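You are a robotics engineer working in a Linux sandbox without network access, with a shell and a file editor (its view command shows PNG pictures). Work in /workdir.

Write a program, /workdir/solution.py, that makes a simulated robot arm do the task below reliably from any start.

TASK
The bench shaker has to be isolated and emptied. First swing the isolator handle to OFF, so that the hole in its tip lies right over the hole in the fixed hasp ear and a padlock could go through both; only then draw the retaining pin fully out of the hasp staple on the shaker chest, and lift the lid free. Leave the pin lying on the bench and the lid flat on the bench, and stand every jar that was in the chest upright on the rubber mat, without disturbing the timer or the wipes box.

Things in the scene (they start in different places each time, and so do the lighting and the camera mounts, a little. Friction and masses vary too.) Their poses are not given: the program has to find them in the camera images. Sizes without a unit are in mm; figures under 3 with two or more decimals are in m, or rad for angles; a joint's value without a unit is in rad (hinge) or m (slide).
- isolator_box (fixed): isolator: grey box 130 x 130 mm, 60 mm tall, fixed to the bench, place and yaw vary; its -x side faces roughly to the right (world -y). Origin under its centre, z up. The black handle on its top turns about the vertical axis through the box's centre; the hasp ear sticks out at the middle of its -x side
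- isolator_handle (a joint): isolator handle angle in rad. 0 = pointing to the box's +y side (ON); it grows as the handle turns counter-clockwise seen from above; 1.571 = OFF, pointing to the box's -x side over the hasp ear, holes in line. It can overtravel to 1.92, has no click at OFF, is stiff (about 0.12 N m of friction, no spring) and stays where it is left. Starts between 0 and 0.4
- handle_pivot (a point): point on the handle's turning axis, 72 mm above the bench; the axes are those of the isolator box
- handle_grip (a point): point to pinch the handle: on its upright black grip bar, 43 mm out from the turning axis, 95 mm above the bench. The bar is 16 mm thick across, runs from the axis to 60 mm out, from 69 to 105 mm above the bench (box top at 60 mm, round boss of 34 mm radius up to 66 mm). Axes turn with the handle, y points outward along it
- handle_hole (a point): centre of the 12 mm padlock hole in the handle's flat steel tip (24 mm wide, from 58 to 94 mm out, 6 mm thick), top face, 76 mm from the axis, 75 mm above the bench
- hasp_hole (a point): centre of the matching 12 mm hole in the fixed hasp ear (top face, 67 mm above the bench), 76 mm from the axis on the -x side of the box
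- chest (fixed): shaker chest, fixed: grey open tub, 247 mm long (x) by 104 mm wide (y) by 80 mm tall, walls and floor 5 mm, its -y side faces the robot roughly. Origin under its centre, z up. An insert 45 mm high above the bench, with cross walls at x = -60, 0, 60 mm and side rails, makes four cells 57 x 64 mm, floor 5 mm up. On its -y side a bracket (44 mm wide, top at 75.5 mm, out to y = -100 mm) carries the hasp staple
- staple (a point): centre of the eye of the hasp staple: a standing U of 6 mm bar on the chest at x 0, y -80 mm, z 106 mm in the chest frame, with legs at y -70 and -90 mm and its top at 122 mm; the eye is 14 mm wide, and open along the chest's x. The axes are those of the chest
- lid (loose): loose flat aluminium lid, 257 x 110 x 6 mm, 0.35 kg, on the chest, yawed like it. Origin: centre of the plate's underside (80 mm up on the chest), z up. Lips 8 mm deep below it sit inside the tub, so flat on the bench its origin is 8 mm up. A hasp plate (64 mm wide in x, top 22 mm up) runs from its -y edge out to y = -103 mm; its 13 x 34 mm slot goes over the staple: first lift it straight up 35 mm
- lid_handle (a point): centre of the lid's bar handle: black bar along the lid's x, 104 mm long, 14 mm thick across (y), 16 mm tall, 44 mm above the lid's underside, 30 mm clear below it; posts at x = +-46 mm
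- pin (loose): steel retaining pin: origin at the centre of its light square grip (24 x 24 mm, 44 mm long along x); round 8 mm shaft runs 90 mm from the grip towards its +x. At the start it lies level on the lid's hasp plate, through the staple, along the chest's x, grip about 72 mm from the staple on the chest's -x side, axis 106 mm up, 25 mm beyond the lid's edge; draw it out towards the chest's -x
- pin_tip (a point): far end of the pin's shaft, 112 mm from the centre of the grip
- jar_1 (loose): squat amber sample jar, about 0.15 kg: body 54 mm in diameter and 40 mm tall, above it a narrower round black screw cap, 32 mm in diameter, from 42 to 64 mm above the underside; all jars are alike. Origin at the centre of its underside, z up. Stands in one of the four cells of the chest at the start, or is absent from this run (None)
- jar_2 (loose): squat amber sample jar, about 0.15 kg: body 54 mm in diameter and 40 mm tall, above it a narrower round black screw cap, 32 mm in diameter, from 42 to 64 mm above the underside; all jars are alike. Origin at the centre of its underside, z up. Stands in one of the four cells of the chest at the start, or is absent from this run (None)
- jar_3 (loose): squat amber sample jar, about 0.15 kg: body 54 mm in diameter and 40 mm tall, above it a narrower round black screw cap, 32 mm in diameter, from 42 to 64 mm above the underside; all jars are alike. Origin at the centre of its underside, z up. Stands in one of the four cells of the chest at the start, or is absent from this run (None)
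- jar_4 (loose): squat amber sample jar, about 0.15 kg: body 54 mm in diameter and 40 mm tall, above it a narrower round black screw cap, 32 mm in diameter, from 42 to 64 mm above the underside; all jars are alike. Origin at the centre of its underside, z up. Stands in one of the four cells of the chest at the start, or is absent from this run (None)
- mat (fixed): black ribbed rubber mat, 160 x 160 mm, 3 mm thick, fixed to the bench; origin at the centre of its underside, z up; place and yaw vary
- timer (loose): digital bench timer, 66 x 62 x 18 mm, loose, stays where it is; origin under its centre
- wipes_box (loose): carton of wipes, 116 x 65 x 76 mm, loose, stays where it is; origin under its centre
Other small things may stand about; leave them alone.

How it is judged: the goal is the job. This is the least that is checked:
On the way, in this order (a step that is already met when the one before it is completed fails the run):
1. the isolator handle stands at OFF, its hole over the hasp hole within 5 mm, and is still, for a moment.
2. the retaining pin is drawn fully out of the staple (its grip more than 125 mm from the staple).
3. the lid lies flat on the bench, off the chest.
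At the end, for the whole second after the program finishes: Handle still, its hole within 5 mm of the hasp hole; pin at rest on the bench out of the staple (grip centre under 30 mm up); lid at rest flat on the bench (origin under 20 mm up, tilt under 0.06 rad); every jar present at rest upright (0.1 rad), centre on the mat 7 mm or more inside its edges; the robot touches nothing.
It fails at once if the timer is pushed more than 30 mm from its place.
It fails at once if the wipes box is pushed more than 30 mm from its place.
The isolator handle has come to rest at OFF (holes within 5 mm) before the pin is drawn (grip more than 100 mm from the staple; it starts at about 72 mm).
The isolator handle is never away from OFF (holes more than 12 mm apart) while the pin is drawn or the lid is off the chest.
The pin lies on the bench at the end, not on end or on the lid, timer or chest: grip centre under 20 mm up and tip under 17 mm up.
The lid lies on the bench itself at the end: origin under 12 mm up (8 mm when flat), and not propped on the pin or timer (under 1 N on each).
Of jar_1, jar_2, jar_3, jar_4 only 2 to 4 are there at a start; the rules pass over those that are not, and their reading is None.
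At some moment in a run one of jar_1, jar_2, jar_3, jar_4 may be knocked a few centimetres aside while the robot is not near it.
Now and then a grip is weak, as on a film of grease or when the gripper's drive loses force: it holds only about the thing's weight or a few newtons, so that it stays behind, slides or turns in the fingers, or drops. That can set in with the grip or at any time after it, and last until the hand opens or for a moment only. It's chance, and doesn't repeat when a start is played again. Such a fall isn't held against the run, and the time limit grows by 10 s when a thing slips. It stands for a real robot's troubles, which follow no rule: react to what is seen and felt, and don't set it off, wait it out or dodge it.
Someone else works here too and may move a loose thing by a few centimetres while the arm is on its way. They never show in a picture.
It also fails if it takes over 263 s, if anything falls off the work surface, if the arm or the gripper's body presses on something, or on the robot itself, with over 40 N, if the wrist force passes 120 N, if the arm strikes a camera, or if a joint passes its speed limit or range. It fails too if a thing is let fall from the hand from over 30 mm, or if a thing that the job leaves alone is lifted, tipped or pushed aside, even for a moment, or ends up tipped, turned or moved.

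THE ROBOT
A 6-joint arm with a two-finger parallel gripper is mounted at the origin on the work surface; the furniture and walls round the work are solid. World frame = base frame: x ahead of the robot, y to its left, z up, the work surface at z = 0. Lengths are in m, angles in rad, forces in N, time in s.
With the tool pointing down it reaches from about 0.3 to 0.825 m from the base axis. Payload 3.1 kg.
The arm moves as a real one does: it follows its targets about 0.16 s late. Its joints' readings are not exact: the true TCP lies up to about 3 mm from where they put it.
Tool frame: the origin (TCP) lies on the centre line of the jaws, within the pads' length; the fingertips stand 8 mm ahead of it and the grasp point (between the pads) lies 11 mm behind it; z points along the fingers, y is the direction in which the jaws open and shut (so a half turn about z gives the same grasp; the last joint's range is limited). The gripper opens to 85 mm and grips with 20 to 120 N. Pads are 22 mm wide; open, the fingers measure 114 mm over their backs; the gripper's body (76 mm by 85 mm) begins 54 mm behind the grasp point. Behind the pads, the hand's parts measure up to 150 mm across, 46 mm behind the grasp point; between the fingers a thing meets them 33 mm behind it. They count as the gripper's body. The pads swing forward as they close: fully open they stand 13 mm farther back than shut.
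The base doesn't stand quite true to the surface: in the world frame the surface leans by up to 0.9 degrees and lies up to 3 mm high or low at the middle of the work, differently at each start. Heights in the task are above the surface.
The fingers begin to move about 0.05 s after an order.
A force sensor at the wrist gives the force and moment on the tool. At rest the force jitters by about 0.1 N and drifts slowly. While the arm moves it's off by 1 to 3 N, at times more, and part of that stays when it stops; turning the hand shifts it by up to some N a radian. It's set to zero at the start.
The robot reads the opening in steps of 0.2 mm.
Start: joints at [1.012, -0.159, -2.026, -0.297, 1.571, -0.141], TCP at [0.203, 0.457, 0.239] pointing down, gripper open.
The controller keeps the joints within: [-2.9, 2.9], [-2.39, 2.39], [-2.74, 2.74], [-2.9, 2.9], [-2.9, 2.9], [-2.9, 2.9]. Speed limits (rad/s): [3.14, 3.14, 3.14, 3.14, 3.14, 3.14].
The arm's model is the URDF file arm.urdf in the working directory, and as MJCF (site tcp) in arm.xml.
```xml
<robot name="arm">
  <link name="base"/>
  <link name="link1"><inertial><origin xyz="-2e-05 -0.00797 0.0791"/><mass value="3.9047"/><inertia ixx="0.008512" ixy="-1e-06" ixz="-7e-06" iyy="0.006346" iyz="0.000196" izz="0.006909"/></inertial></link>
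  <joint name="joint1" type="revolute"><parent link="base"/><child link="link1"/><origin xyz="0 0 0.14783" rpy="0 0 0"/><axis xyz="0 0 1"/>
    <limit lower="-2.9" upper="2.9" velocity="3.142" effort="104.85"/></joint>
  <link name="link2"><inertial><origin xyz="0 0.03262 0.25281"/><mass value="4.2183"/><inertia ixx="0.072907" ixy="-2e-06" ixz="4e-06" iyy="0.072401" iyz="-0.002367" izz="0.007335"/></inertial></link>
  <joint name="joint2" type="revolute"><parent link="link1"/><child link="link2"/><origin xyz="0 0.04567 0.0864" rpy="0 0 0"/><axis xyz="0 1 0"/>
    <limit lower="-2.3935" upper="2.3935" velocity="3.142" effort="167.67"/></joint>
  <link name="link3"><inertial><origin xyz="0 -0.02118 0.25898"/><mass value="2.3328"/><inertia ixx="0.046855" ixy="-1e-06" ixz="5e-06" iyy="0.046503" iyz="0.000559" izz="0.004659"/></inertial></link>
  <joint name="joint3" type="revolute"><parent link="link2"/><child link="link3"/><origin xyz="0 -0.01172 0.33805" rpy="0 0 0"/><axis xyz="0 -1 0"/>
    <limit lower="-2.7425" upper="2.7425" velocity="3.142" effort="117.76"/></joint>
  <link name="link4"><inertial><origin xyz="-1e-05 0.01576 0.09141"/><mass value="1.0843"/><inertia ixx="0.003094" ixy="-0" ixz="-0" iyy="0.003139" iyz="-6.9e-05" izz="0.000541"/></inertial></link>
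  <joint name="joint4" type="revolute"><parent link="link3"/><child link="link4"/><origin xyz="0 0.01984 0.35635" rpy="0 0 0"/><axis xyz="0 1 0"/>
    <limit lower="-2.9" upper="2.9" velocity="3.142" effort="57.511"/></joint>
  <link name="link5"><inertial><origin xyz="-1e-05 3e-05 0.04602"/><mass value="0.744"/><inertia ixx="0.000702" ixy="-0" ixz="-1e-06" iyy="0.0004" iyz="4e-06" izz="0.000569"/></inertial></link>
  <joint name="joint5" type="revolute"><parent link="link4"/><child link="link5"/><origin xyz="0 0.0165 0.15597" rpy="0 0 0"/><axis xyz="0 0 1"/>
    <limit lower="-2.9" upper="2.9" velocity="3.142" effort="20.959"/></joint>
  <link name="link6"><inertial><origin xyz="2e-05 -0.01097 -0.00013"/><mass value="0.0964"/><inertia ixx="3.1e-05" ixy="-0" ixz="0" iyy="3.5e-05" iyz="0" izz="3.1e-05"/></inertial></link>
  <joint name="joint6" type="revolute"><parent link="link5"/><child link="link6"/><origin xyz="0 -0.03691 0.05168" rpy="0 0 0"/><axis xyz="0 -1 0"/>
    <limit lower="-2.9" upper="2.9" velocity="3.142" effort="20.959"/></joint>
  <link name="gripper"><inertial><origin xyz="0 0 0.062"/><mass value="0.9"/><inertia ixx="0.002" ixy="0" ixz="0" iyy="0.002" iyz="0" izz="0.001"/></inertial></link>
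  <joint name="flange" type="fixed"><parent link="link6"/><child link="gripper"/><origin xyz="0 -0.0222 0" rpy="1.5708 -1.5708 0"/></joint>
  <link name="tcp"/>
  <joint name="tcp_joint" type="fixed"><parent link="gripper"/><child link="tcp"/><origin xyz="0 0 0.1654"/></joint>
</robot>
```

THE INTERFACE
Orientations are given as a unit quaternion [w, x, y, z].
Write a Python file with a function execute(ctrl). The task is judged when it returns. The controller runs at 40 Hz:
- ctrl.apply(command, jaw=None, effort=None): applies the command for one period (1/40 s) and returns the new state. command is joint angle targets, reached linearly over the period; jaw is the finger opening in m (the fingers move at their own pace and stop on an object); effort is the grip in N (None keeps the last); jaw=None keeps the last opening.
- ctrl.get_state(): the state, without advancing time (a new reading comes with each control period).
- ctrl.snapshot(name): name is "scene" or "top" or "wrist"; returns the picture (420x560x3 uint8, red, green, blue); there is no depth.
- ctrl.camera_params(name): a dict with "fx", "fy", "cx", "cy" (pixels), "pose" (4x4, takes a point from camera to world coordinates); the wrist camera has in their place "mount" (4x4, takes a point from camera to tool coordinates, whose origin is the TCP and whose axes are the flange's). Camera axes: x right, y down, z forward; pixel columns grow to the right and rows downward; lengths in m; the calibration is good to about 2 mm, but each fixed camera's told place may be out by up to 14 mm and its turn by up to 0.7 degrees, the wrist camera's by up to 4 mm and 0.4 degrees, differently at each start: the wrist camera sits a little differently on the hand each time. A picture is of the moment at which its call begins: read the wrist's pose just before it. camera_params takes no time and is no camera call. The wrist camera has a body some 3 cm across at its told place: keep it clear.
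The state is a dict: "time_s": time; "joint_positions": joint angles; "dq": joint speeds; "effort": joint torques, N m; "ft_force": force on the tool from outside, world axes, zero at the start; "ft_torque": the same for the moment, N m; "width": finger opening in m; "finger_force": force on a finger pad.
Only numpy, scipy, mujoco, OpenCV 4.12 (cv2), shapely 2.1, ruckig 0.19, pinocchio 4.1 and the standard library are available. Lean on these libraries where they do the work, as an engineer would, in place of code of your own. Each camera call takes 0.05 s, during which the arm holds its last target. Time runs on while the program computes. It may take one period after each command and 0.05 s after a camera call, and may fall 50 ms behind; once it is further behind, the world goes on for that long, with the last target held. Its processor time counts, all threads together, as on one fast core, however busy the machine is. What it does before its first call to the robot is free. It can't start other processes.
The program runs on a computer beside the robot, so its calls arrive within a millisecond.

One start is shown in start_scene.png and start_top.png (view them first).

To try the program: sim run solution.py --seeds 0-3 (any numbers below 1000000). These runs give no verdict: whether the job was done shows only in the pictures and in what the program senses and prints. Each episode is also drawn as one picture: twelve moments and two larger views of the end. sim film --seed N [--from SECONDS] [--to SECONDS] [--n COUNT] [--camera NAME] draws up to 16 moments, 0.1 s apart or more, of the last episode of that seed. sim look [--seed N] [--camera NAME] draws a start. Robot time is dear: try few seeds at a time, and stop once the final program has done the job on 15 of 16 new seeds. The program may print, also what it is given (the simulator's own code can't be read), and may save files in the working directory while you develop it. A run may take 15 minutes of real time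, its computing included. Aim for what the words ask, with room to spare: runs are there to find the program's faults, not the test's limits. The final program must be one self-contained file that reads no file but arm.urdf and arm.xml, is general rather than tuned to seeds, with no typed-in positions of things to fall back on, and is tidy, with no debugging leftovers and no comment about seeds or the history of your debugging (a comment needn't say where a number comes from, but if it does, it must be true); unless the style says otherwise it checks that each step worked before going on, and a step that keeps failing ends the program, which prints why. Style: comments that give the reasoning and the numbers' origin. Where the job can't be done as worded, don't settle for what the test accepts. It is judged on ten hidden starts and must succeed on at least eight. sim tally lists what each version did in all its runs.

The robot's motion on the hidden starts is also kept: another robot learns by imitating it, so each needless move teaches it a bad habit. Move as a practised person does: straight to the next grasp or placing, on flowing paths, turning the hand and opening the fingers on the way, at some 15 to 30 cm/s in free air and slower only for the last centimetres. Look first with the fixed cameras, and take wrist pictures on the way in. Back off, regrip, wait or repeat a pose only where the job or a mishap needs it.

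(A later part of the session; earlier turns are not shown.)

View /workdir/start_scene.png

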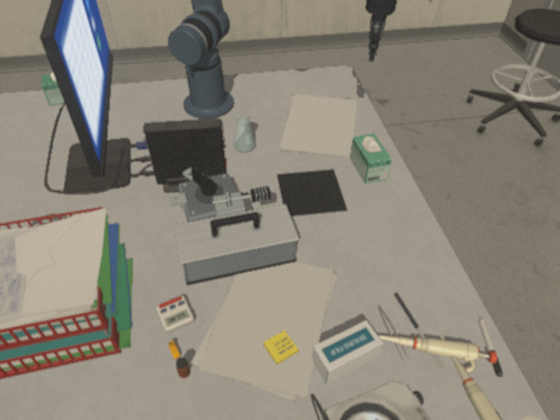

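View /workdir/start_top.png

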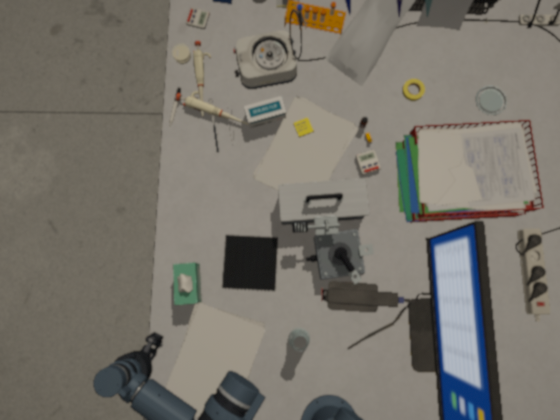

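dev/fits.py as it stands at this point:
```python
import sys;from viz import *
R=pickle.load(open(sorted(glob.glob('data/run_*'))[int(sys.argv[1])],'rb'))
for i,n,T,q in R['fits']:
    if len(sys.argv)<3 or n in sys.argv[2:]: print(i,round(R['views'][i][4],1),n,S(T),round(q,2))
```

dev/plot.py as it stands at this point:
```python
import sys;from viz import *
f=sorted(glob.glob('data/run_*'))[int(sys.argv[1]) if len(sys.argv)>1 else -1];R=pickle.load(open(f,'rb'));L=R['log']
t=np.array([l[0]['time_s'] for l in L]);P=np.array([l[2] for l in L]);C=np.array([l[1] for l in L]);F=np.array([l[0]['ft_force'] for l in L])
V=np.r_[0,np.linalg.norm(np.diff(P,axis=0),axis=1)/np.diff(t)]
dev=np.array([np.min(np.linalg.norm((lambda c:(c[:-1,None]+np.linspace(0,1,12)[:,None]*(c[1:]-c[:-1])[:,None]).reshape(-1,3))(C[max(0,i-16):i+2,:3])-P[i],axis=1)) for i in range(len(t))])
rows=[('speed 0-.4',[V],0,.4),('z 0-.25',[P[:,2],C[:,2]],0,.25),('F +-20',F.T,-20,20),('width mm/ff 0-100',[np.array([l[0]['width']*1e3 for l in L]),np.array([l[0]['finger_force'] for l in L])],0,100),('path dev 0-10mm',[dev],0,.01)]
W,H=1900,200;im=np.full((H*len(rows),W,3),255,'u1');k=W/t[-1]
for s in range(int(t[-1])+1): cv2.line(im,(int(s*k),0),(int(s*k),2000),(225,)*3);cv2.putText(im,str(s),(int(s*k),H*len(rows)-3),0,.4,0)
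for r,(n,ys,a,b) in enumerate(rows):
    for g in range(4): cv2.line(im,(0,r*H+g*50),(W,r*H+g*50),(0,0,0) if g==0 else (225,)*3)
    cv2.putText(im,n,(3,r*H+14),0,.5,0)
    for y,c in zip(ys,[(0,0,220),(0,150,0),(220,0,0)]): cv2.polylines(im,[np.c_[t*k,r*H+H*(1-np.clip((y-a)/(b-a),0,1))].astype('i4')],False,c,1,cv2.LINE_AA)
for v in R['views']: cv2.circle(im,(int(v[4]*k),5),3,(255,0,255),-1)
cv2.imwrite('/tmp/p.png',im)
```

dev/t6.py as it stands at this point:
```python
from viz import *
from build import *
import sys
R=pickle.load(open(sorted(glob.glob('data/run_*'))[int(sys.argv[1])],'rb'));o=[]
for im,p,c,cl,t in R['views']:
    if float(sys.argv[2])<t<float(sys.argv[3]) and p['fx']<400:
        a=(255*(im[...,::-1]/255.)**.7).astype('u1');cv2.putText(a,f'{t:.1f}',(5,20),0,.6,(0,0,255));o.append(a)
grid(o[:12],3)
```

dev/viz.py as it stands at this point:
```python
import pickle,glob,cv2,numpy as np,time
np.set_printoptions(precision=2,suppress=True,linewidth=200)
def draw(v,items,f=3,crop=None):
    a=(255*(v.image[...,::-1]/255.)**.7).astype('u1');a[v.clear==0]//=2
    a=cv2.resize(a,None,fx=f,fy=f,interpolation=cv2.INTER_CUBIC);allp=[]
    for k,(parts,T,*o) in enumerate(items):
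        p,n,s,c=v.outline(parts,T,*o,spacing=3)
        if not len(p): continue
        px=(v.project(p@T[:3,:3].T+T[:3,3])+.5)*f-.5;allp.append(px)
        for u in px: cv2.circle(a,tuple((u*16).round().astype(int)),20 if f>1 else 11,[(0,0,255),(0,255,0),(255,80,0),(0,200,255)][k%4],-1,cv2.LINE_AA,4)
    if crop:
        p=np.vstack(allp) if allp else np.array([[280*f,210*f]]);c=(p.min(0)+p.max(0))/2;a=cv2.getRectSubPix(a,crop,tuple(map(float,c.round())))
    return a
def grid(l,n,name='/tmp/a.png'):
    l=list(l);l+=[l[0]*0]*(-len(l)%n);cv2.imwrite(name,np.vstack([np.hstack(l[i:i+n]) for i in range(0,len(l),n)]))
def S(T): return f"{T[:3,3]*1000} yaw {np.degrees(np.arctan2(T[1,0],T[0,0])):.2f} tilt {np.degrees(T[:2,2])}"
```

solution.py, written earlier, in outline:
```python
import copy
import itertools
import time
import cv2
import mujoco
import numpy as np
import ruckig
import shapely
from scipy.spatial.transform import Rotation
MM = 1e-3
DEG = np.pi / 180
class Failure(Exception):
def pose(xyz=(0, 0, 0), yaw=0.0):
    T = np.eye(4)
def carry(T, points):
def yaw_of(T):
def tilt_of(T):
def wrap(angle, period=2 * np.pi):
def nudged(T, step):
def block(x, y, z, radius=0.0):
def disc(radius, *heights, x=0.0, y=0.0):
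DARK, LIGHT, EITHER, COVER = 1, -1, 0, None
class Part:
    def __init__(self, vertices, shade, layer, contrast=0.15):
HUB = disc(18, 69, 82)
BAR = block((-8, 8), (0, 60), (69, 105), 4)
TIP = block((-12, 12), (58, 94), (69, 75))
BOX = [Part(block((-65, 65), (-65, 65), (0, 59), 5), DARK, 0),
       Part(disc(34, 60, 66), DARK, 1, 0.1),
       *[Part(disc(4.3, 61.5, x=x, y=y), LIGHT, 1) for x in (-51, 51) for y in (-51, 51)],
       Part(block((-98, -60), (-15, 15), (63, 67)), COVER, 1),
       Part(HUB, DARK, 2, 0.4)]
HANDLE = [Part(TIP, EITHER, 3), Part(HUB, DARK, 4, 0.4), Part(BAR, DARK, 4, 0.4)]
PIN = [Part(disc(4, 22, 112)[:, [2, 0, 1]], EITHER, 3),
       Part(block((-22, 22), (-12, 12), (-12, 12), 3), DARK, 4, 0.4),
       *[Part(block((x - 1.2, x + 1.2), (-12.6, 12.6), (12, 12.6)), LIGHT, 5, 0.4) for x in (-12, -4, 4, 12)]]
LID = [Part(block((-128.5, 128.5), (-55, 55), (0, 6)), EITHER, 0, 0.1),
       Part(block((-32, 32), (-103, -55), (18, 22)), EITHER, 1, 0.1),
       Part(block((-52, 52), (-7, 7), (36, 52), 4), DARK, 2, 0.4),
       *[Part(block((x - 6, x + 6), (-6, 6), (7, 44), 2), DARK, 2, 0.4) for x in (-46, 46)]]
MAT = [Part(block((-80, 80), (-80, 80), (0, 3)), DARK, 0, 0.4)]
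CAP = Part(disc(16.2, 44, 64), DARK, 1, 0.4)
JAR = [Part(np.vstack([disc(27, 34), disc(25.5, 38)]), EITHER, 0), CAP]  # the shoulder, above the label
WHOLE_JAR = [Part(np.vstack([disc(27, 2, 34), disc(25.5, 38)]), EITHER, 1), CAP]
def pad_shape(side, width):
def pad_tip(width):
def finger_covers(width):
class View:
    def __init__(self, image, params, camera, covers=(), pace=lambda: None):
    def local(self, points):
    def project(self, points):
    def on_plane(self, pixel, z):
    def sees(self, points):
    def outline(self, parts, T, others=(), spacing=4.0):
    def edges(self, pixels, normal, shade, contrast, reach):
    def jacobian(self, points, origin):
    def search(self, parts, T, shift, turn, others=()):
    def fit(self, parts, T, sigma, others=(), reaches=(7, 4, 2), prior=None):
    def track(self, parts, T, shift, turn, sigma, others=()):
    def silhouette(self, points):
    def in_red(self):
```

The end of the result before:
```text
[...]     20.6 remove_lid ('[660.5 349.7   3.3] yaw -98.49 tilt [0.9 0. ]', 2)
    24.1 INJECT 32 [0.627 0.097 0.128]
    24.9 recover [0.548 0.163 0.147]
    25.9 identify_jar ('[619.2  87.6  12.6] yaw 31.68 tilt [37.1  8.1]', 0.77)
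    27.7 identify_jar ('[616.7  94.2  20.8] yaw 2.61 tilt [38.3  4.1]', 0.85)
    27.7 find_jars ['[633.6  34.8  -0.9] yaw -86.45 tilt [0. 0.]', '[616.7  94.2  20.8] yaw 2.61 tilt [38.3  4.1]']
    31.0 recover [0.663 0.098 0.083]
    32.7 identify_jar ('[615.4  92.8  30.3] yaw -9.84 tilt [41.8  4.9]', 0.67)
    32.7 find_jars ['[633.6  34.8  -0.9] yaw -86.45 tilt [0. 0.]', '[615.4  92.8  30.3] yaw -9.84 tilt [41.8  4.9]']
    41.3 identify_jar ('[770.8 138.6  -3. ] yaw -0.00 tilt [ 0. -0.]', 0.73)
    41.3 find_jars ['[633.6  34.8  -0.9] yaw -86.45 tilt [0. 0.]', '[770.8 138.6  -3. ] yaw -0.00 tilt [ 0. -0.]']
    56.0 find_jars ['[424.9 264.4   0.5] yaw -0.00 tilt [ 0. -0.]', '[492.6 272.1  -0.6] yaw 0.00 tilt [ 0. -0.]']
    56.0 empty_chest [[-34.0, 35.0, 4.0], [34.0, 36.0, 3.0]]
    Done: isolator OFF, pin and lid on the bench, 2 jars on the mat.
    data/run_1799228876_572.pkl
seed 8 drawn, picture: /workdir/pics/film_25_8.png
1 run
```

```bash
cd /workdir; python dev/fits.py -2 JAR | awk '$2>36'; python dev/plot.py -2;  python dev/t6.py -2 45 51
```

View /tmp/p.png

View /tmp/a.png

```text
19 36.4 JAR [629.16  30.07   0.98] yaw -94.29 tilt [-0.  0.] 0.7
20 40.0 JAR [629.35  28.97  -1.74] yaw -0.00 tilt [-0.  0.] 0.85
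22 40.9 JAR [630.23 -27.62   0.67] yaw -94.29 tilt [0. 0.] 0.79
24 46.5 JAR [425.34 226.99  -0.28] yaw -0.00 tilt [-0.  0.] 0.73
24 46.5 JAR [418.64 163.16   0.85] yaw -0.00 tilt [0. 0.] 0.64
25 47.9 JAR [629.73  26.3   -2.83] yaw 0.00 tilt [-0.  0.] 0.45
26 49.0 JAR [629.45  28.93  -1.7 ] yaw 0.00 tilt [-0.  0.] 0.84
28 49.8 JAR [629.49  29.72  -0.84] yaw -0.00 tilt [-0.  0.] 0.76
29 52.9 JAR [424.9  227.67   0.32] yaw -0.00 tilt [-0.  0.] 0.7
29 52.9 JAR [419.27 163.36   1.53] yaw -0.00 tilt [0. 0.] 0.65
30 56.3 JAR [424.97 227.1    0.47] yaw -0.00 tilt [-0.  0.] 0.84
30 56.3 JAR [418.82 162.91   1.44] yaw -0.00 tilt [0. 0.] 0.72
30 56.3 JAR [492.75 223.32   0.52] yaw -0.00 tilt [-0. -0.] 0.88
```

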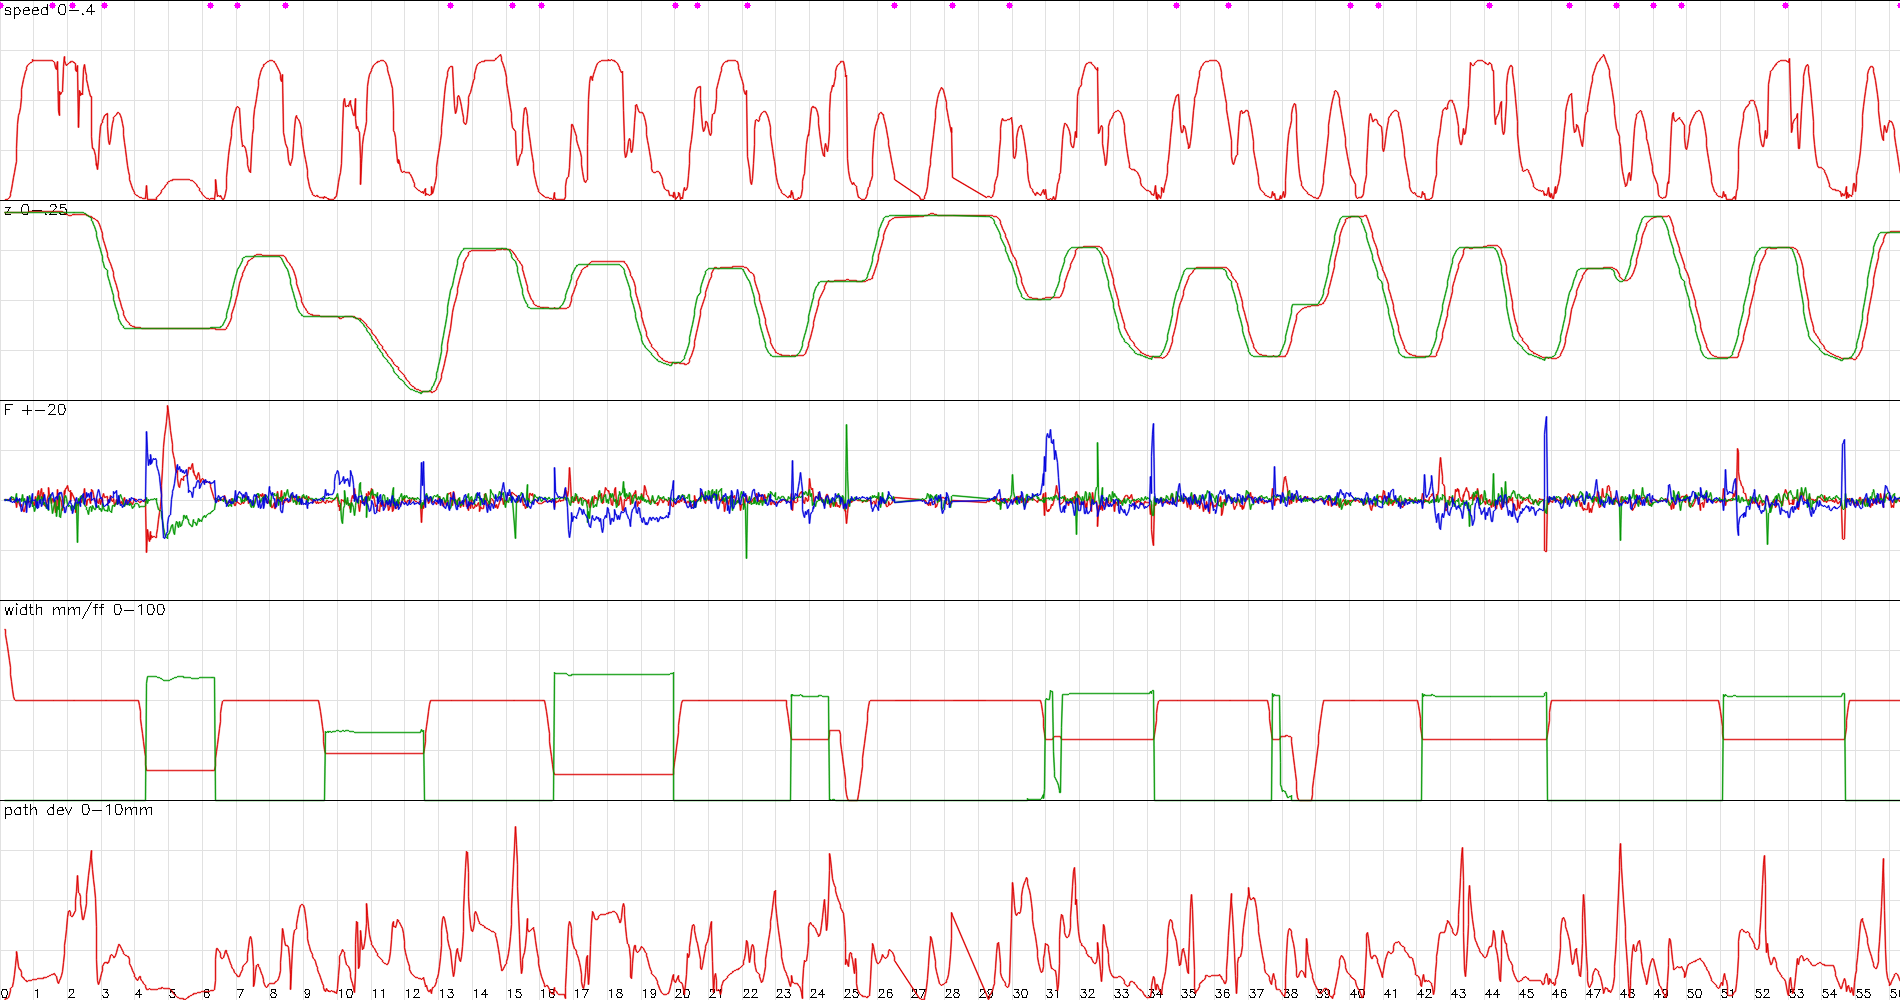

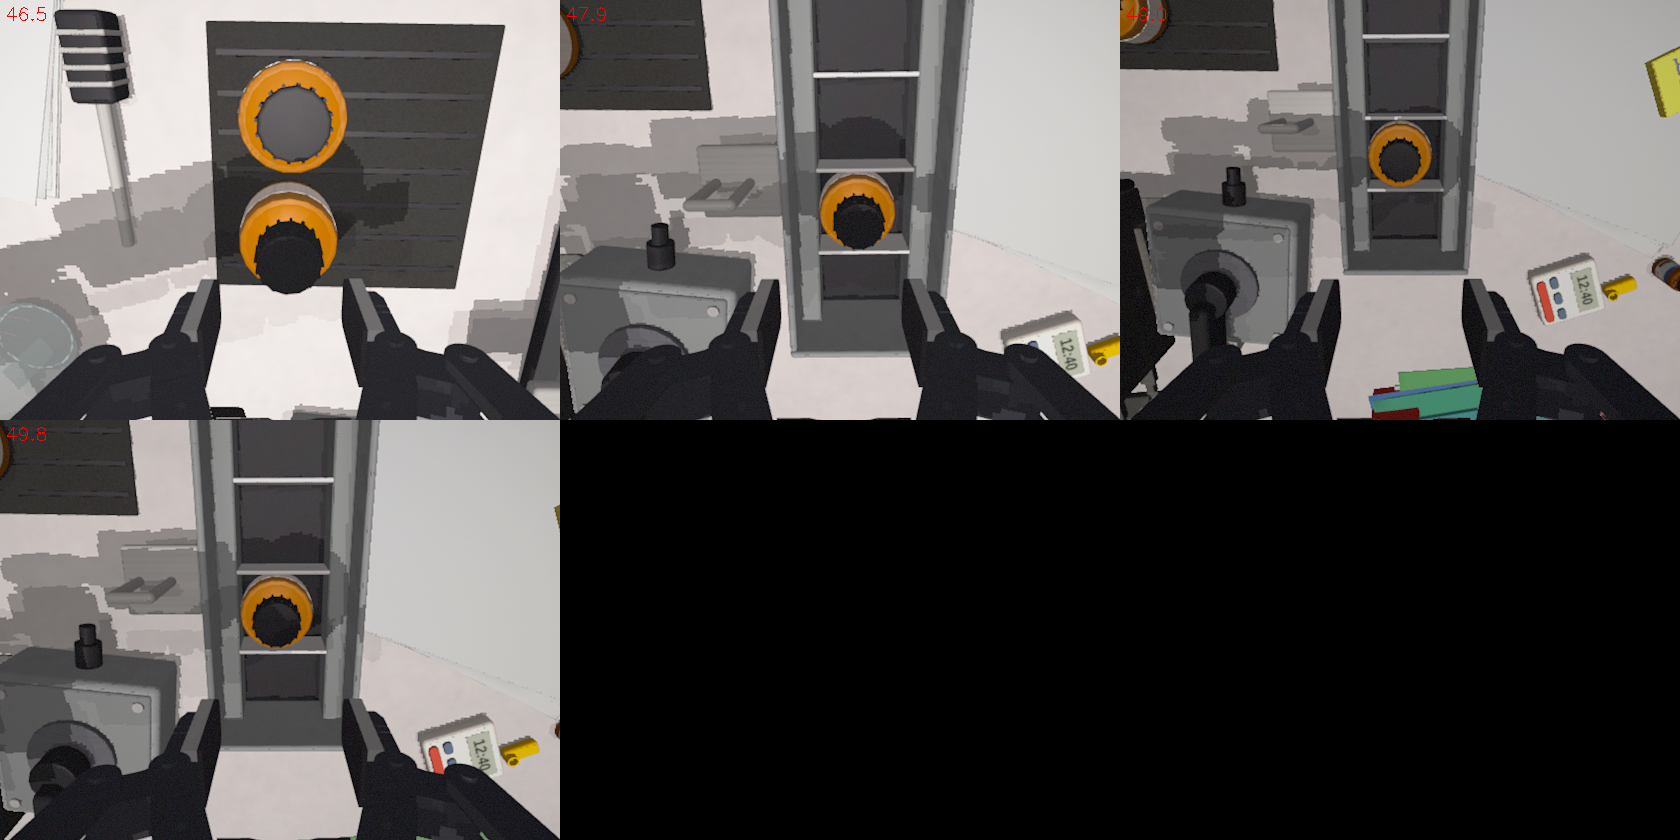

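```bash
cd /workdir; cat > dev/t8.py <<'E'
from viz import *
import sys;sys.path.insert(0,'.')
from solution import *
D=[]
for f in sorted(glob.glob('data/run_*'))[2:]:
    R=pickle.load(open(f,'rb'))
    for i,n,T,q in R['fits']:
        if n=='JAR' and q>.44:
            im,p,c,cl,t=R['views'][i];v=View(im,p,c);v.clear=cl
            if v.amber_share(carry(T,SHOULDER))>.4: D.append((v,T,q))
print(len(D),np.percentile([d[2] for d in D],[0,5,50]));rng=np.random.default_rng(0)
for h,top,cb,r in ((34,38,44,16.2),(32,38,44,16.2),(31,38,44,16.2),(30,38,44,16.2),(31,39,45,16.2),(31,38,43,16.2),(31,38,44,16.5),(31,38,46,16.2)):
    J=[Part(np.vstack([disc(27,h),disc(25.5,top)]),LIGHT,0,.4),Part(disc(r,cb,64),DARK,1,.4)];Q=[];E=[]
    for v,T,q in D:
        w=copy.copy(v);w.grey=np.maximum(v.colour[...,0]-.85*v.colour[...,2],0);w.colour=cv2.merge([w.grey]*3)
        F,q2=w.track(J,pose(rng.uniform(-1,1,3)*(.006,.006,.002))@T,.012,0,doubt(10,1.5,0,0));Q.append(q2);E.append((F-T)[:3,3]*1e3)
    print(h,top,cb,r,np.percentile(Q,[0,5,50]),np.mean(E,0),np.std(E,0),np.abs(E).max(0))
E
python dev/t8.py
```

```text
96 [0.44 0.47 0.73]
34 38 44 16.2 [0.2  0.43 0.6 ] [-0.37 -0.35 -0.33] [1.91 1.06 1.48] [16.48  5.3   3.64]
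32 38 44 16.2 [0.25 0.41 0.58] [ 0.02 -0.36  0.09] [0.84 0.72 1.36] [5.52 2.9  3.14]
31 38 44 16.2 [0.26 0.42 0.59] [-0.1  -0.46  0.15] [0.81 0.68 1.27] [4.95 2.84 3.3 ]
30 38 44 16.2 [0.21 0.45 0.61] [-0.02 -0.47  0.39] [0.82 0.67 1.34] [5.48 3.24 3.48]
31 39 45 16.2 [0.24 0.47 0.64] [ 0.07 -0.23  0.27] [0.89 0.62 1.33] [4.77 2.28 2.78]
31 38 43 16.2 [0.23 0.45 0.57] [-0.13 -0.53  0.22] [0.98 0.85 1.39] [4.68 3.74 3.45]
31 38 44 16.5 [0.25 0.41 0.59] [-0.07 -0.63  0.02] [0.92 0.85 1.36] [5.37 3.13 3.46]
31 38 46 16.2 [0.25 0.44 0.61] [-0.13 -0.28  0.06] [1.96 0.69 1.26] [16.96  3.03  2.76]
```

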